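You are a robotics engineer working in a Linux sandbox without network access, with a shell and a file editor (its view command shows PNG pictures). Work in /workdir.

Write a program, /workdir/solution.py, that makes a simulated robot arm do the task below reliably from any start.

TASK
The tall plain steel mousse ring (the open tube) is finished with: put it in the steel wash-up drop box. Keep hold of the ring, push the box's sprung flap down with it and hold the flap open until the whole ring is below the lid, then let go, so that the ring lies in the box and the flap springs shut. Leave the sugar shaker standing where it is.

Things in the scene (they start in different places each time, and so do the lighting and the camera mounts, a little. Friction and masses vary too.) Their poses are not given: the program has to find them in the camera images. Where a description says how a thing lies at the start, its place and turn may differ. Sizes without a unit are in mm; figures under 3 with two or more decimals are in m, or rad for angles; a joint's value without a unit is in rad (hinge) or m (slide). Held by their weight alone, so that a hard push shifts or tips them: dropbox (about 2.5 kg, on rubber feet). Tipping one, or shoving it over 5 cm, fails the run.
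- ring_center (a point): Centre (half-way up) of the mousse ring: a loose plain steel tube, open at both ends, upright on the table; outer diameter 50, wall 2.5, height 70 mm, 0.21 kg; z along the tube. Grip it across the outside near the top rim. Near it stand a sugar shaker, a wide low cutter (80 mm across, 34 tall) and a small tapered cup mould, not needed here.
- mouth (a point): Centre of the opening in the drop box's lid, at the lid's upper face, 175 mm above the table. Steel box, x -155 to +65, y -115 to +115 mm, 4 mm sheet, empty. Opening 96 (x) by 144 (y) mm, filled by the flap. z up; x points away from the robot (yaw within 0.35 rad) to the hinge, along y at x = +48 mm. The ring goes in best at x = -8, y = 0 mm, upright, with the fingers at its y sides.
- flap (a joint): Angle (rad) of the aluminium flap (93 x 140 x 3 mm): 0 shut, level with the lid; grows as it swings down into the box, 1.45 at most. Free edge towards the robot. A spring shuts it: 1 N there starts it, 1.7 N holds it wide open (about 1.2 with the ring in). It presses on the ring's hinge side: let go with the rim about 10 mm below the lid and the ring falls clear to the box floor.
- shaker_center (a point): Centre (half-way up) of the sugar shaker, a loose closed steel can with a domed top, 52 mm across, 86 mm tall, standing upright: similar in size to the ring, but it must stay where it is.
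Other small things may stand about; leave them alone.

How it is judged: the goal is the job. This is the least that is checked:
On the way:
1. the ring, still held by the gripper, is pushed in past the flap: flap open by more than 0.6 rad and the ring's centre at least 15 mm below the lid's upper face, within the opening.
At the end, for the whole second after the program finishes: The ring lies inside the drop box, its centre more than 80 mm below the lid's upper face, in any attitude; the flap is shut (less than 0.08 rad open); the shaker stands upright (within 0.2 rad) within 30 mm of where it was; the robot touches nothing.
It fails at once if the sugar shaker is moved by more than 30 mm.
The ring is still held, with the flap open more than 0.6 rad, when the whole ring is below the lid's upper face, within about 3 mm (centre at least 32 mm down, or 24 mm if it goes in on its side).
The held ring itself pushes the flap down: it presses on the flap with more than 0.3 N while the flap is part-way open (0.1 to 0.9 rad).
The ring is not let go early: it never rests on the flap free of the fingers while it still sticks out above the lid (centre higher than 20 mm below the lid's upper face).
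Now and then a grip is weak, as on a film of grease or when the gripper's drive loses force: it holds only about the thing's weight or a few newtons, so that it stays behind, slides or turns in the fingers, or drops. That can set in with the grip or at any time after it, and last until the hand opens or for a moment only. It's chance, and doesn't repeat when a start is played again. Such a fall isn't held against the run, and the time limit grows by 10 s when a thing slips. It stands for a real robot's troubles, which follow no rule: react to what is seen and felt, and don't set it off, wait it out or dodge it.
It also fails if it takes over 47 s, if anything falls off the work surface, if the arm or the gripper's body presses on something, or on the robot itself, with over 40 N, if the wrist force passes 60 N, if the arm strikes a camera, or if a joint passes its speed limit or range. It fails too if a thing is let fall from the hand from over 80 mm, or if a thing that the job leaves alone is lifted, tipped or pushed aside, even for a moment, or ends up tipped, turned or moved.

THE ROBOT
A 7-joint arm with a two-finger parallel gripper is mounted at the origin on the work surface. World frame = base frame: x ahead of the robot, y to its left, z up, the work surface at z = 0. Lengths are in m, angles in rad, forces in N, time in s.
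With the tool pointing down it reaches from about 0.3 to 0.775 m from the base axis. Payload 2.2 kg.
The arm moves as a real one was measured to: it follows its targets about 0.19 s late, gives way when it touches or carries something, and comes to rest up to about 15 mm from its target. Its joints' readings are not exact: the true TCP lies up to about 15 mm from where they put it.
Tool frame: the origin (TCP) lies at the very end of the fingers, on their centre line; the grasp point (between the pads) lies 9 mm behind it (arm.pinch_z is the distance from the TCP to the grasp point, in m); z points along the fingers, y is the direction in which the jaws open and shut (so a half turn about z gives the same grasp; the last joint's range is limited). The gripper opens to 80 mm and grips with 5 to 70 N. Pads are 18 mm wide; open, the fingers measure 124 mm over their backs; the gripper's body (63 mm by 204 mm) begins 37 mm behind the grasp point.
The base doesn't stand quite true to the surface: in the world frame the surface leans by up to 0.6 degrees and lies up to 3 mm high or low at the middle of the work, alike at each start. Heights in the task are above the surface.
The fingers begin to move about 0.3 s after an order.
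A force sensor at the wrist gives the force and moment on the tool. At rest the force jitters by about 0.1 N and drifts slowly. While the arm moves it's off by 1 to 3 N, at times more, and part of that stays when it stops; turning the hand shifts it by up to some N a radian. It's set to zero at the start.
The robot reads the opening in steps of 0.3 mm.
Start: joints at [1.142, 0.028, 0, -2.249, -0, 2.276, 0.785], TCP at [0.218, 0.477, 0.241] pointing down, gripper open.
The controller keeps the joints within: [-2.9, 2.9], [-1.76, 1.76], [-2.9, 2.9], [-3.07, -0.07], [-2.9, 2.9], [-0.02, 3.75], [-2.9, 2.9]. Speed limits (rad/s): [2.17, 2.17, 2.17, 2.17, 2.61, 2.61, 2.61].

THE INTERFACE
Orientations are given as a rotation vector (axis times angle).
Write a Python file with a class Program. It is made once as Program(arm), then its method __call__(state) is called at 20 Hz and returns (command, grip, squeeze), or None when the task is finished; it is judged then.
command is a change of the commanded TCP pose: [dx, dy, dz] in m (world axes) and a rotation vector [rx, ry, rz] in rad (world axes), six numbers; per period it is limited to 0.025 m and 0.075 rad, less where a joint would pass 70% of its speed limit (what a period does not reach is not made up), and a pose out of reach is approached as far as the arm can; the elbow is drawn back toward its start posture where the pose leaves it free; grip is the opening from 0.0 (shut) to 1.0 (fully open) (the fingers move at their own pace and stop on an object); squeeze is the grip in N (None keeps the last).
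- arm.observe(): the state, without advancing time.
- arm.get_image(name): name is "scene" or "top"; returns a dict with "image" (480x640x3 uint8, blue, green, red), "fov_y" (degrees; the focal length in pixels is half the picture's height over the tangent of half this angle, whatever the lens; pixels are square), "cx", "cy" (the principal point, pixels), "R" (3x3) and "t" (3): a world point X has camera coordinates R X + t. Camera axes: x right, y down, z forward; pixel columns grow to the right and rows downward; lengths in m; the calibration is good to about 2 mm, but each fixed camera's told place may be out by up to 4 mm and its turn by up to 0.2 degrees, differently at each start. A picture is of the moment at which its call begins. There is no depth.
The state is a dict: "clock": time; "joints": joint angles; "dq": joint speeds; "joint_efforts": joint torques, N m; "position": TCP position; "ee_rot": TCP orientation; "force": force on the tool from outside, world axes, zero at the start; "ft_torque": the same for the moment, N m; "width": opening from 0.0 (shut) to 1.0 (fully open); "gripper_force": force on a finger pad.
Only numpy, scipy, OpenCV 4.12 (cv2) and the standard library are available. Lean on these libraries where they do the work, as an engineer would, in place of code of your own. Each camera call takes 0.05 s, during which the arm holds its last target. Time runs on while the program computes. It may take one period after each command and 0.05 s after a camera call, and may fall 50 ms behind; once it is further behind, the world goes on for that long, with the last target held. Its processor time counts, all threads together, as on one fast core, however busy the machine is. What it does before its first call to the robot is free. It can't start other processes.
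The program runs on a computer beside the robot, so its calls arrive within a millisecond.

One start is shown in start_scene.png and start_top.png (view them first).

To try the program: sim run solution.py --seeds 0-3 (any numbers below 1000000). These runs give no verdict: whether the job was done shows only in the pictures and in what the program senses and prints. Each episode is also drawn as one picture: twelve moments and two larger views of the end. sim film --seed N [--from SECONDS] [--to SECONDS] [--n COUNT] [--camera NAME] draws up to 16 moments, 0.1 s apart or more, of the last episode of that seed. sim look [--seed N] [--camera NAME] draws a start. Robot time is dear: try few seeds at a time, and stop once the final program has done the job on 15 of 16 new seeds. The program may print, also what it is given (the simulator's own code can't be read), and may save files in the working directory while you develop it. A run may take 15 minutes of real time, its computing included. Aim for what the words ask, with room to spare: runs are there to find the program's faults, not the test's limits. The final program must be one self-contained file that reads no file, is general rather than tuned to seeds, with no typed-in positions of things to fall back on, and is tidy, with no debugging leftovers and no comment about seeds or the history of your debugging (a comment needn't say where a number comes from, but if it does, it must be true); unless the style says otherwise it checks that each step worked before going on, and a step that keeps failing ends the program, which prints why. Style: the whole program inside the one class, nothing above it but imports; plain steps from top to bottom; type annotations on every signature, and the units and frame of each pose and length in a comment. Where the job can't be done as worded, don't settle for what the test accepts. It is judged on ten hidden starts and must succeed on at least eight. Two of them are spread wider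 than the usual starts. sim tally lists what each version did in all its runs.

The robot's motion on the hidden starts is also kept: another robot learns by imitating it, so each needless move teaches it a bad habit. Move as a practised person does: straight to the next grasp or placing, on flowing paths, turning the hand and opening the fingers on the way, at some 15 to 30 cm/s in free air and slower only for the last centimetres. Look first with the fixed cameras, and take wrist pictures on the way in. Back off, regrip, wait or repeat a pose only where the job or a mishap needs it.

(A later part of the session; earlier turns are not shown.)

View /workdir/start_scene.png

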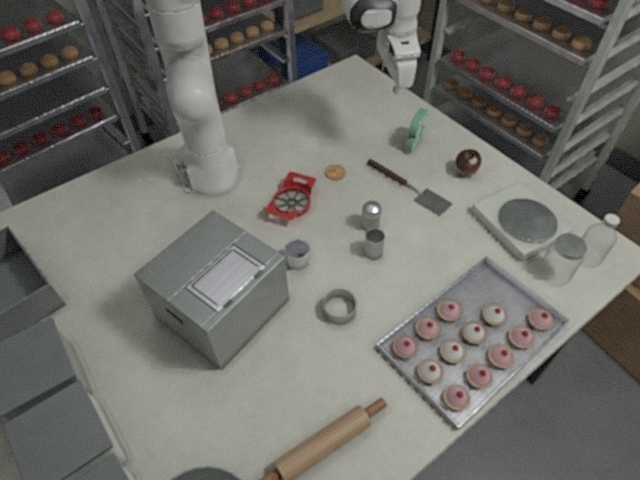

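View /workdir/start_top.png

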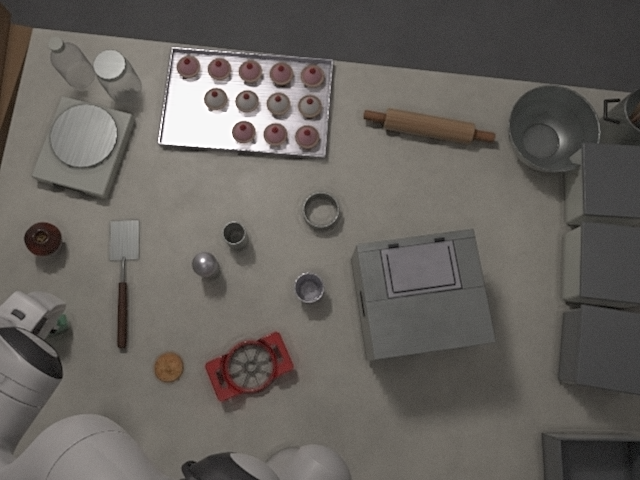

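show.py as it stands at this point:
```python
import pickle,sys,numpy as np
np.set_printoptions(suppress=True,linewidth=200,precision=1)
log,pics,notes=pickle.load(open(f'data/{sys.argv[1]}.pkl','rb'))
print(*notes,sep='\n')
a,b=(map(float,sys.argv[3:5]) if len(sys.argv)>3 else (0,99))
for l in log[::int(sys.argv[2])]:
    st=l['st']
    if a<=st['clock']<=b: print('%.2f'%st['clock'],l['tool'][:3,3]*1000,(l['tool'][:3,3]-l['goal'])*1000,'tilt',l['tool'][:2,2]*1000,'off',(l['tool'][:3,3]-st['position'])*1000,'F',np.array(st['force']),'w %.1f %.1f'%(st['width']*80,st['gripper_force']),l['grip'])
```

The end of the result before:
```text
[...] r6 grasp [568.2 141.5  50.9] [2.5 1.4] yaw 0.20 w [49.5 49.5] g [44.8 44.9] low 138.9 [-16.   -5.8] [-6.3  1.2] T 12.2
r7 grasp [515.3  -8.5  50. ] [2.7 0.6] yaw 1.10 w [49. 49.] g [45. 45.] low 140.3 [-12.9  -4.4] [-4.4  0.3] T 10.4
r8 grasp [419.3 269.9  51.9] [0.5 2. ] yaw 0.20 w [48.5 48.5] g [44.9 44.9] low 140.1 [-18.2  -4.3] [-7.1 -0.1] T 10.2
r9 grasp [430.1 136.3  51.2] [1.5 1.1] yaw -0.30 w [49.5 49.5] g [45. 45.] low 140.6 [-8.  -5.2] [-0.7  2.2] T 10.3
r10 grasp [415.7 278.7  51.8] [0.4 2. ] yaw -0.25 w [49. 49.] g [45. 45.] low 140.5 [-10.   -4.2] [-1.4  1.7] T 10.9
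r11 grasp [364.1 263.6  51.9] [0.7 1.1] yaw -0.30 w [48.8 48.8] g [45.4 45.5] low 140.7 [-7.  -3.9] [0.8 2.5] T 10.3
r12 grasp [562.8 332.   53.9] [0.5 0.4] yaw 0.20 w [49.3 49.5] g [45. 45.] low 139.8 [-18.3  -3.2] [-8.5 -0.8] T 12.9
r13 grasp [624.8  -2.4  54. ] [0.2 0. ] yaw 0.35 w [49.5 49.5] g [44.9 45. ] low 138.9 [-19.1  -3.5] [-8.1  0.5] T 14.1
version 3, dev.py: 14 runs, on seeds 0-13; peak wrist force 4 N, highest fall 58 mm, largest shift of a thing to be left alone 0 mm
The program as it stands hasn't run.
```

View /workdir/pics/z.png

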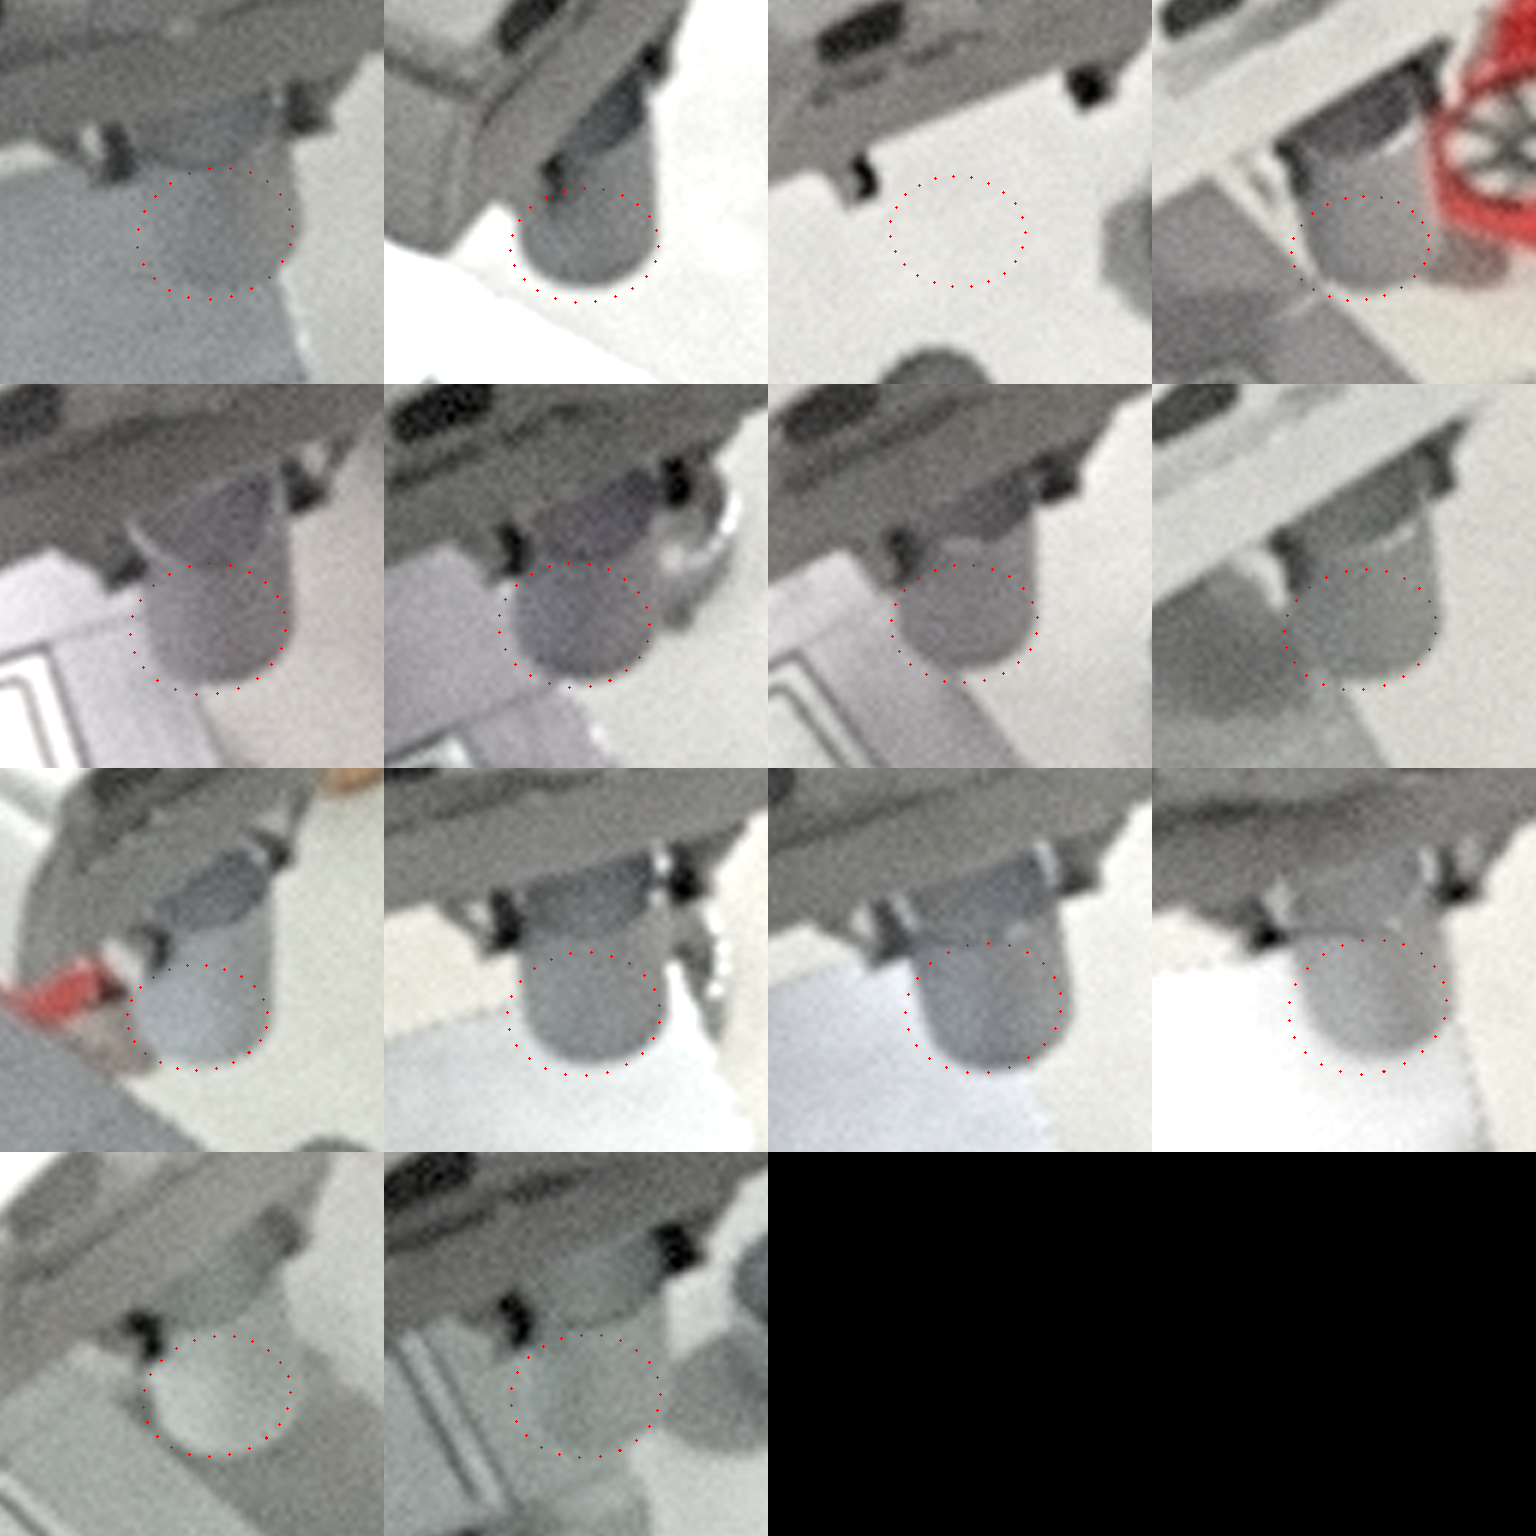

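```bash
cd /workdir; python3 show.py r2 2 2.6 8.5 | cut -c1-200; python3 show.py r5 2 7.8 9.8 | tail -20; ls pics | grep film
```

```bash
cd /workdir; cp $(ls -t pics/film_*_2.png | head -1) pics/z.png
```

View /workdir/pics/z.png

```text
(2.38, 'top', array([-1.5, -0.6]), 0.74)
(2.42, 'scene', array([-0.2, -0.3]), 0.67)
(2.42, 'scene', array([ 0. , -0.1]), 0.75)
(2.42, 'scene', array([-0.2, -0.7]), 0.76)
(2.77, 'top', array([ 0. , -0.3]), 0.74)
(2.83, 'scene', array([ 0.2, -0.2]), 0.68)
(2.83, 'scene', array([0.1, 0.1]), 0.74)
(2.83, 'scene', array([-0.3, -0.6]), 0.74)
2.62 [569.9  80.8 190. ] [-43.3  45.3  18.5] tilt [23.8  3.8] off [-4.   6.  -3.9] F [-1.   0.   0.2] w 80.0 0.0 1.0
2.73 [584.8  66.1 185.7] [-39.1  42.4  27.9] tilt [22.7  5. ] off [-3.9  6.2 -4. ] F [-0.   1.5 -0.3] w 80.0 0.0 1.0
2.92 [616.4  27.4 167.5] [-14.6  11.6  35.2] tilt [17.6 -3.6] off [-3.7  6.7 -4.3] F [ 0.3 -1.  -0.3] w 80.0 0.0 1.0
3.02 [624.1  18.2 154.9] [-7.3  2.7 43.8] tilt [ 9.2 -6.2] off [-3.7  6.9 -4.3] F [ 0.2 -1.4  0.5] w 80.0 0.0 1.0
3.12 [627.6  15.2 138.7] [-3.7 -0.2 43.8] tilt [-6.7 -4. ] off [-3.7  6.9 -4.3] F [-0.1 -0.8  0.4] w 80.0 0.0 1.0
3.23 [629.5  15.4 119. ] [-1.9 -0.  33.4] tilt [-17.5  -2.7] off [-3.8  7.  -4.3] F [ 0.1 -1.   0.1] w 80.0 0.0 1.0
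3.33 [630.4  16.6  98.8] [-1.   1.1 20.3] tilt [-22.2  -3.7] off [-4.   7.  -4.2] F [ 0.1 -0.7 -0.4] w 80.0 0.0 1.0
3.42 [630.8  17.5  82.8] [-0.5  2.1 11.2] tilt [-24.2  -4.5] off [-4.1  7.1 -4.2] F [-0.5 -0.4 -0.7] w 80.0 0.0 1.0
3.52 [631.6  18.   72.3] [0.2 2.6 7.7] tilt [-23.1  -3. ] off [-4.1  7.1 -4.2] F [-0.1 -0.2 -0.4] w 80.0 0.0 1.0
3.62 [632.5  18.1  65.9] [1.1 2.7 8.3] tilt [-20.    0.5] off [-4.2  7.2 -4.2] F [-0.3 -0.8 -0.1] w 80.0 0.0 1.0
3.73 [633.2  18.1  61.3] [1.8 2.7 7.1] tilt [-16.1   4.7] off [-4.2  7.2 -4.1] F [-0.7 -0.5  0.4] w 80.0 0.0 1.0
3.83 [633.5  18.   56.9] [2.2 2.6 2.9] tilt [-12.4   8.8] off [-4.2  7.3 -4.1] F [-0.4 -0.1  0.3] w 80.0 0.0 1.0
3.92 [633.7  18.   53.3] [ 2.4  2.5 -0.7] tilt [-9.7 12.4] off [-4.2  7.3 -4.1] F [-0.3 -0.   0.3] w 80.0 0.0 1.0
4.03 [634.   17.9  51.5] [ 2.6  2.5 -2.5] tilt [-7.9 14.6] off [-4.2  7.3 -4.1] F [-0.3 -0.5 -0.4] w 80.0 0.0 1.0
4.12 [634.4  17.7  51.2] [ 3.1  2.3 -2.8] tilt [-5.9 14.5] off [-4.2  7.3 -4. ] F [-0.4 -0.6  0.3] w 80.0 0.0 1.0
4.22 [634.8  17.3  51.1] [ 3.5  1.9 -2.9] tilt [-4.3 13.1] off [-4.2  7.3 -4. ] F [-0.2 -0.2  0.2] w 80.0 0.0 1.0
4.33 [635.1  16.9  50.9] [ 3.7  1.4 -3.1] tilt [-3.1 11.3] off [-4.1  7.4 -4. ] F [-0.1 -0.4  0.1] w 80.0 0.0 1.0
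4.42 [635.3  16.5  50.8] [ 4.   1.  -3.2] tilt [-2.3  9.5] off [-4.1  7.4 -4. ] F [-0.4 -0.3  0.5] w 80.0 0.0 1.0
4.53 [635.5  16.1  50.7] [ 4.1  0.7 -3.3] tilt [-1.7  8. ] off [-4.1  7.4 -4. ] F [-0.2 -0.1  0.3] w 80.0 0.0 1.0
4.62 [635.6  15.8  50.5] [ 4.3  0.3 -3.5] tilt [-1.2  6.6] off [-4.1  7.4 -4. ] F [-0.1 -0.2  0.3] w 80.0 0.0 1.0
4.72 [635.7  15.5  50.4] [ 4.4  0.  -3.6] tilt [-0.9  5.6] off [-4.1  7.4 -4. ] F [-0.  -0.3  0.4] w 80.0 0.0 1.0
4.83 [635.8  15.2  50.3] [ 4.4 -0.2 -3.7] tilt [-0.6  4.6] off [-4.1  7.4 -4. ] F [-0.  -0.1  0. ] w 80.0 0.0 1.0
4.92 [635.8  15.1  50.1] [ 4.5 -0.3 -3.9] tilt [-0.4  3.4] off [-4.1  7.4 -3.9] F [-0.2 -0.3  0.3] w 80.0 0.0 1.0
5.03 [635.9  15.1  50.1] [ 4.5 -0.3 -3.9] tilt [-0.3  2.4] off [-4.1  7.4 -3.9] F [ 0.1 -0.4  0.1] w 80.0 0.0 1.0
5.12 [636.   15.2  50.3] [ 4.6 -0.2 -3.7] tilt [-0.2  1.6] off [-4.1  7.4 -3.9] F [-0.  -0.4  0.1] w 80.0 0.0 1.0
5.22 [636.2  15.3  50.9] [ 4.8 -0.1 -3.1] tilt [0.4 1.1] off [-4.1  7.4 -3.9] F [-0.3 -0.2 -0. ] w 80.0 0.0 1.0
5.33 [636.2  15.4  51.5] [ 4.9 -0.  -2.5] tilt [0.9 0.7] off [-4.1  7.4 -3.9] F [-0.1 -0.2  0.2] w 80.0 0.0 1.0
5.42 [635.8  15.4  52. ] [ 4.5  0.  -2. ] tilt [0.8 0.5] off [-4.1  7.4 -3.9] F [-0.4 -0.   0.2] w 80.0 0.0 1.0
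5.53 [635.2  15.4  52.5] [ 3.8 -0.  -1.5] tilt [0.3 0.3] off [-4.1  7.4 -3.9] F [-0.8 -0.2  0.1] w 80.0 0.0 1.0
5.62 [634.5  15.4  52.9] [ 3.1 -0.  -1.1] tilt [-0.   0.3] off [-4.1  7.4 -3.9] F [-0.4 -0.2  0.2] w 80.0 0.0 1.0
5.72 [633.8  15.4  53.2] [ 2.5 -0.  -0.8] tilt [-0.2  0.2] off [-4.   7.4 -3.8] F [-0.2 -0.3  0.3] w 80.0 0.0 1.0
5.83 [633.2  15.4  53.4] [ 1.9 -0.  -0.6] tilt [-0.3  0.2] off [-4.   7.4 -3.8] F [-0.3 -0.4  0.3] w 80.0 0.0 0.0
5.92 [632.7  15.4  53.6] [ 1.4  0.  -0.4] tilt [-0.3  0.2] off [-4.   7.4 -3.8] F [-0.8 -0.4  0.4] w 80.0 0.0 0.0
6.03 [632.3  15.4  53.8] [ 1.   0.  -0.2] tilt [-0.3  0.2] off [-4.   7.4 -3.8] F [-0.4 -0.2  0.3] w 80.0 0.0 0.0
6.12 [632.   15.5  53.9] [ 0.7  0.  -0.1] tilt [-0.3  0.2] off [-4.   7.4 -3.8] F [-0.3 -0.2  0.2] w 77.9 0.0 0.0
6.22 [631.8  15.5  53.9] [ 0.5  0.  -0.1] tilt [-0.3  0.2] off [-4.   7.4 -3.8] F [-0.3 -0.1  0.3] w 69.1 0.0 0.0
6.33 [631.6  15.5  54. ] [0.3 0.  0. ] tilt [-0.3  0.2] off [-4.   7.4 -3.8] F [-0.2 -0.3  0.1] w 59.3 0.0 0.0
6.42 [631.5  15.4  54. ] [ 0.2 -0.   0. ] tilt [-0.2  0. ] off [-4.   7.4 -3.8] F [ 0.2 -0.6 -0.6] w 49.5 22.7 0.0
6.53 [631.5  15.4  54. ] [ 0.2 -0.  -3.6] tilt [-0. -0.] off [-4.   7.4 -3.7] F [-0.2 -0.4 -0. ] w 49.3 45.0 0.0
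6.62 [631.5  15.3  54.2] [  0.2  -0.1 -13.9] tilt [ 0.1 -0.4] off [-4.   7.4 -3.7] F [ 0.1 -0.3 -0. ] w 48.3 25.2 0.0
6.72 [631.9  15.3  55.6] [  0.6  -0.1 -30. ] tilt [ 2.  -0.5] off [-4.   7.4 -3.7] F [-0.3  0.  -1.4] w 48.5 5.7 0.0
6.83 [633.7  15.2  61. ] [  2.4  -0.2 -49. ] tilt [ 9.8 -1.3] off [-4.   7.4 -3.8] F [-0.2 -0.3 -1.2] w 48.5 5.6 0.0
6.92 [636.5  15.4  73.1] [  5.2  -0.  -64.9] tilt [20.1 -1.4] off [-3.9  7.4 -3.8] F [-0.2 -0.8 -0.6] w 45.8 0.1 0.0
7.03 [638.1  15.8  93.7] [  6.7   0.4 -44.3] tilt [21.7 -0.5] off [-3.8  7.4 -3.8] F [ 0.1  0.4 -1.5] w 25.9 0.0 0.0
7.12 [638.5  16.4 120.2] [  7.2   1.  -17.8] tilt [21.8  1.5] off [-3.7  7.3 -3.9] F [ 0.7 -0.1  1.2] w 6.5 0.0 0.0
7.22 [638.1  16.6 140.6] [6.8 1.2 2.6] tilt [25.3  3.6] off [-3.5  7.3 -3.9] F [-0.1 -0.2  1.9] w 0.8 0.0 0.0
7.33 [636.   16.3 148.7] [ 4.7  0.9 10.7] tilt [25.6  4.3] off [-3.5  7.3 -3.9] F [-0.7 -0.2  1.3] w 0.5 0.0 0.0
7.42 [633.3  15.9 148.1] [ 2.   0.5 10.1] tilt [21.4  3.7] off [-3.5  7.2 -3.8] F [-0.2 -0.6  0.1] w 0.5 0.0 0.0
7.53 [630.2  15.6 145.1] [-1.1  0.2  7.1] tilt [14.1  2.9] off [-3.5  7.2 -3.8] F [-0.1 -0.2  0.2] w 0.5 0.0 0.0
7.62 [628.3  15.5 143.2] [-3.   0.1  5.2] tilt [9.7 2.2] off [-3.5  7.2 -3.8] F [-0.6 -0.3 -0.1] w 0.5 0.0 0.0
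7.72 [627.6  15.6 142.6] [-3.7  0.1  4.6] tilt [8.1 1.9] off [-3.5  7.2 -3.8] F [-0.4 -0.4 -0.2] w 0.5 0.0 0.0
7.83 [627.6  15.6 142.5] [-3.8  0.2  4.5] tilt [7.9 1.7] off [-3.5  7.2 -3.8] F [-0.4 -0.2 -0.2] w 0.5 0.0 0.0
7.92 [627.5  15.7 142.4] [-3.8  0.2  4.4] tilt [7.6 1.5] off [-3.5  7.2 -3.8] F [-0.4 -0.3 -0.1] w 0.5 0.0 0.0
8.03 [627.3  15.6 142.2] [-4.   0.2  4.2] tilt [6.8 1.4] off [-3.5  7.2 -3.8] F [-0.3 -0.4  0.1] w 0.5 0.0 0.0
8.12 [627.1  15.6 141.6] [-4.2  0.2  3.6] tilt [5.8 1.2] off [-3.5  7.2 -3.8] F [-0.1 -0.1  0.3] w 0.5 0.0 0.0
8.22 [626.9  15.5 140.8] [-4.4  0.1  2.8] tilt [4.6 1. ] off [-3.5  7.2 -3.7] F [-0.5 -0.4  0. ] w 0.5 0.0 0.0
8.32 [626.7  15.5 140. ] [-4.7  0.1  2. ] tilt [3.3 0.9] off [-3.6  7.2 -3.7] F [-0.3 -0.2 -0. ] w 0.5 0.0 0.0
8.43 [626.4  15.5 139.3] [-4.9  0.1  1.3] tilt [2.1 0.8] off [-3.6  7.2 -3.7] F [-0.1 -0.4  0.1] w 0.5 0.0 0.0
(8.2, 'scene', array([-0.3, -0.3]), 0.74)
7.85 [589.   18.5 284.9] [ 2.2 57.3 -0.1] tilt [-14.7  -9.9] off [-2.7  5.8 -3.8] F [ 0.8 -1.2 -2.9] w 49.0 45.0 0.0
7.95 [587.1  -9.2 285.4] [ 0.4 57.6  0.4] tilt [-15.9 -10.4] off [-2.4  5.9 -3.8] F [ 1.1 -0.1 -2.7] w 49.0 45.0 0.0
8.05 [585.4 -36.7 286. ] [-1.2 58.1  1.3] tilt [-16.  -11.4] off [-2.1  6.  -3.9] F [ 1.9  0.1 -2.4] w 49.0 45.0 0.0
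8.25 [579.2 -91.6 286. ] [-7.7 45.4  6.6] tilt [-17.5 -13.8] off [-1.8  5.9 -4.3] F [ 1.2 -0.4 -2.2] w 49.0 45.0 0.0
8.35 [ 575.6 -112.   286.1] [-11.2  48.8  15.2] tilt [-17.6 -12.6] off [-1.6  5.9 -4.3] F [ 0.8 -1.1 -2.4] w 49.0 45.0 0.0
8.45 [ 573.9 -127.8  285.1] [-12.9  49.8  26.5] tilt [-13.4  -9.6] off [-1.5  6.  -4.3] F [ 1.   1.5 -1.8] w 49.0 45.0 0.0
8.55 [ 573.2 -149.3  280.1] [-13.6  37.4  34.8] tilt [-7.1 -5.8] off [-1.3  6.1 -4.4] F [ 1.3  0.7 -1.5] w 49.0 45.0 0.0
8.65 [ 572.7 -171.2  269.5] [-14.   18.6  33.4] tilt [-2.9 -2.5] off [-1.1  6.2 -4.4] F [ 1.3 -1.  -1.7] w 49.0 45.0 0.0
8.75 [ 572.6 -187.4  255. ] [-14.2   3.7  25.7] tilt [-2.9 -0.8] off [-1.   6.3 -4.4] F [ 1.4 -1.9 -2.2] w 49.0 45.0 0.0
8.85 [ 573.2 -195.4  240.7] [-13.5  -4.   18.4] tilt [-6.4 -0.7] off [-1.   6.4 -4.5] F [ 0.6 -1.8 -2.7] w 49.0 45.0 0.0
8.95 [ 575.1 -196.5  229.4] [-11.6  -5.1  14.2] tilt [-9.  -0.7] off [-1.1  6.4 -4.5] F [ 0.4 -0.3 -1.4] w 49.0 45.0 0.0
9.05 [ 578.  -194.8  222.8] [-8.8 -3.4 14.5] tilt [-6.7 -1.6] off [-1.2  6.5 -4.5] F [ 0.1 -0.5  0.3] w 49.0 45.0 0.0
9.15 [ 580.1 -192.9  219. ] [-6.6 -1.5 17.7] tilt [-3.8 -1.4] off [-1.2  6.5 -4.5] F [-0.2 -0.3  1.2] w 49.0 45.0 0.0
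9.25 [ 581.7 -192.1  215.3] [-5.1 -0.6 21. ] tilt [-1.5 -0.9] off [-1.2  6.5 -4.4] F [-0.4 -0.4  1.4] w 49.0 45.0 0.0
9.35 [ 583.1 -192.   210.4] [-3.6 -0.6 23.1] tilt [ 0.6 -0.2] off [-1.3  6.6 -4.4] F [-0.   0.   1.8] w 49.0 45.0 0.0
9.45 [ 584.2 -191.9  203.9] [-2.5 -0.5 23.6] tilt [0.3 1. ] off [-1.3  6.6 -4.4] F [-1.2  0.   0.9] w 49.0 45.0 0.0
9.55 [ 584.9 -191.9  195.8] [-1.9 -0.4 22.5] tilt [-2.2  2.1] off [-1.3  6.6 -4.4] F [-1.2  0.   0.3] w 49.0 45.0 0.0
9.65 [ 585.2 -191.8  186.6] [-1.5 -0.4 20.3] tilt [-4.9  2.9] off [-1.4  6.7 -4.4] F [-0.8 -0.2  0.4] w 49.0 45.0 0.0
9.75 [ 585.3 -191.8  177.1] [-1.5 -0.4 17.8] tilt [-6.9  3.4] off [-1.4  6.7 -4.4] F [-1.  -0.4 -0.7] w 49.0 45.0 0.0
film_31_0.png
film_31_1.png
film_31_2.png
film_33_0.png
film_33_1.png
film_45_10.png
film_45_11.png
film_45_12.png
film_45_13.png
film_45_2.png
film_45_3.png
film_45_4.png
film_45_5.png
film_45_6.png
film_45_7.png
film_45_8.png
film_45_9.png
```

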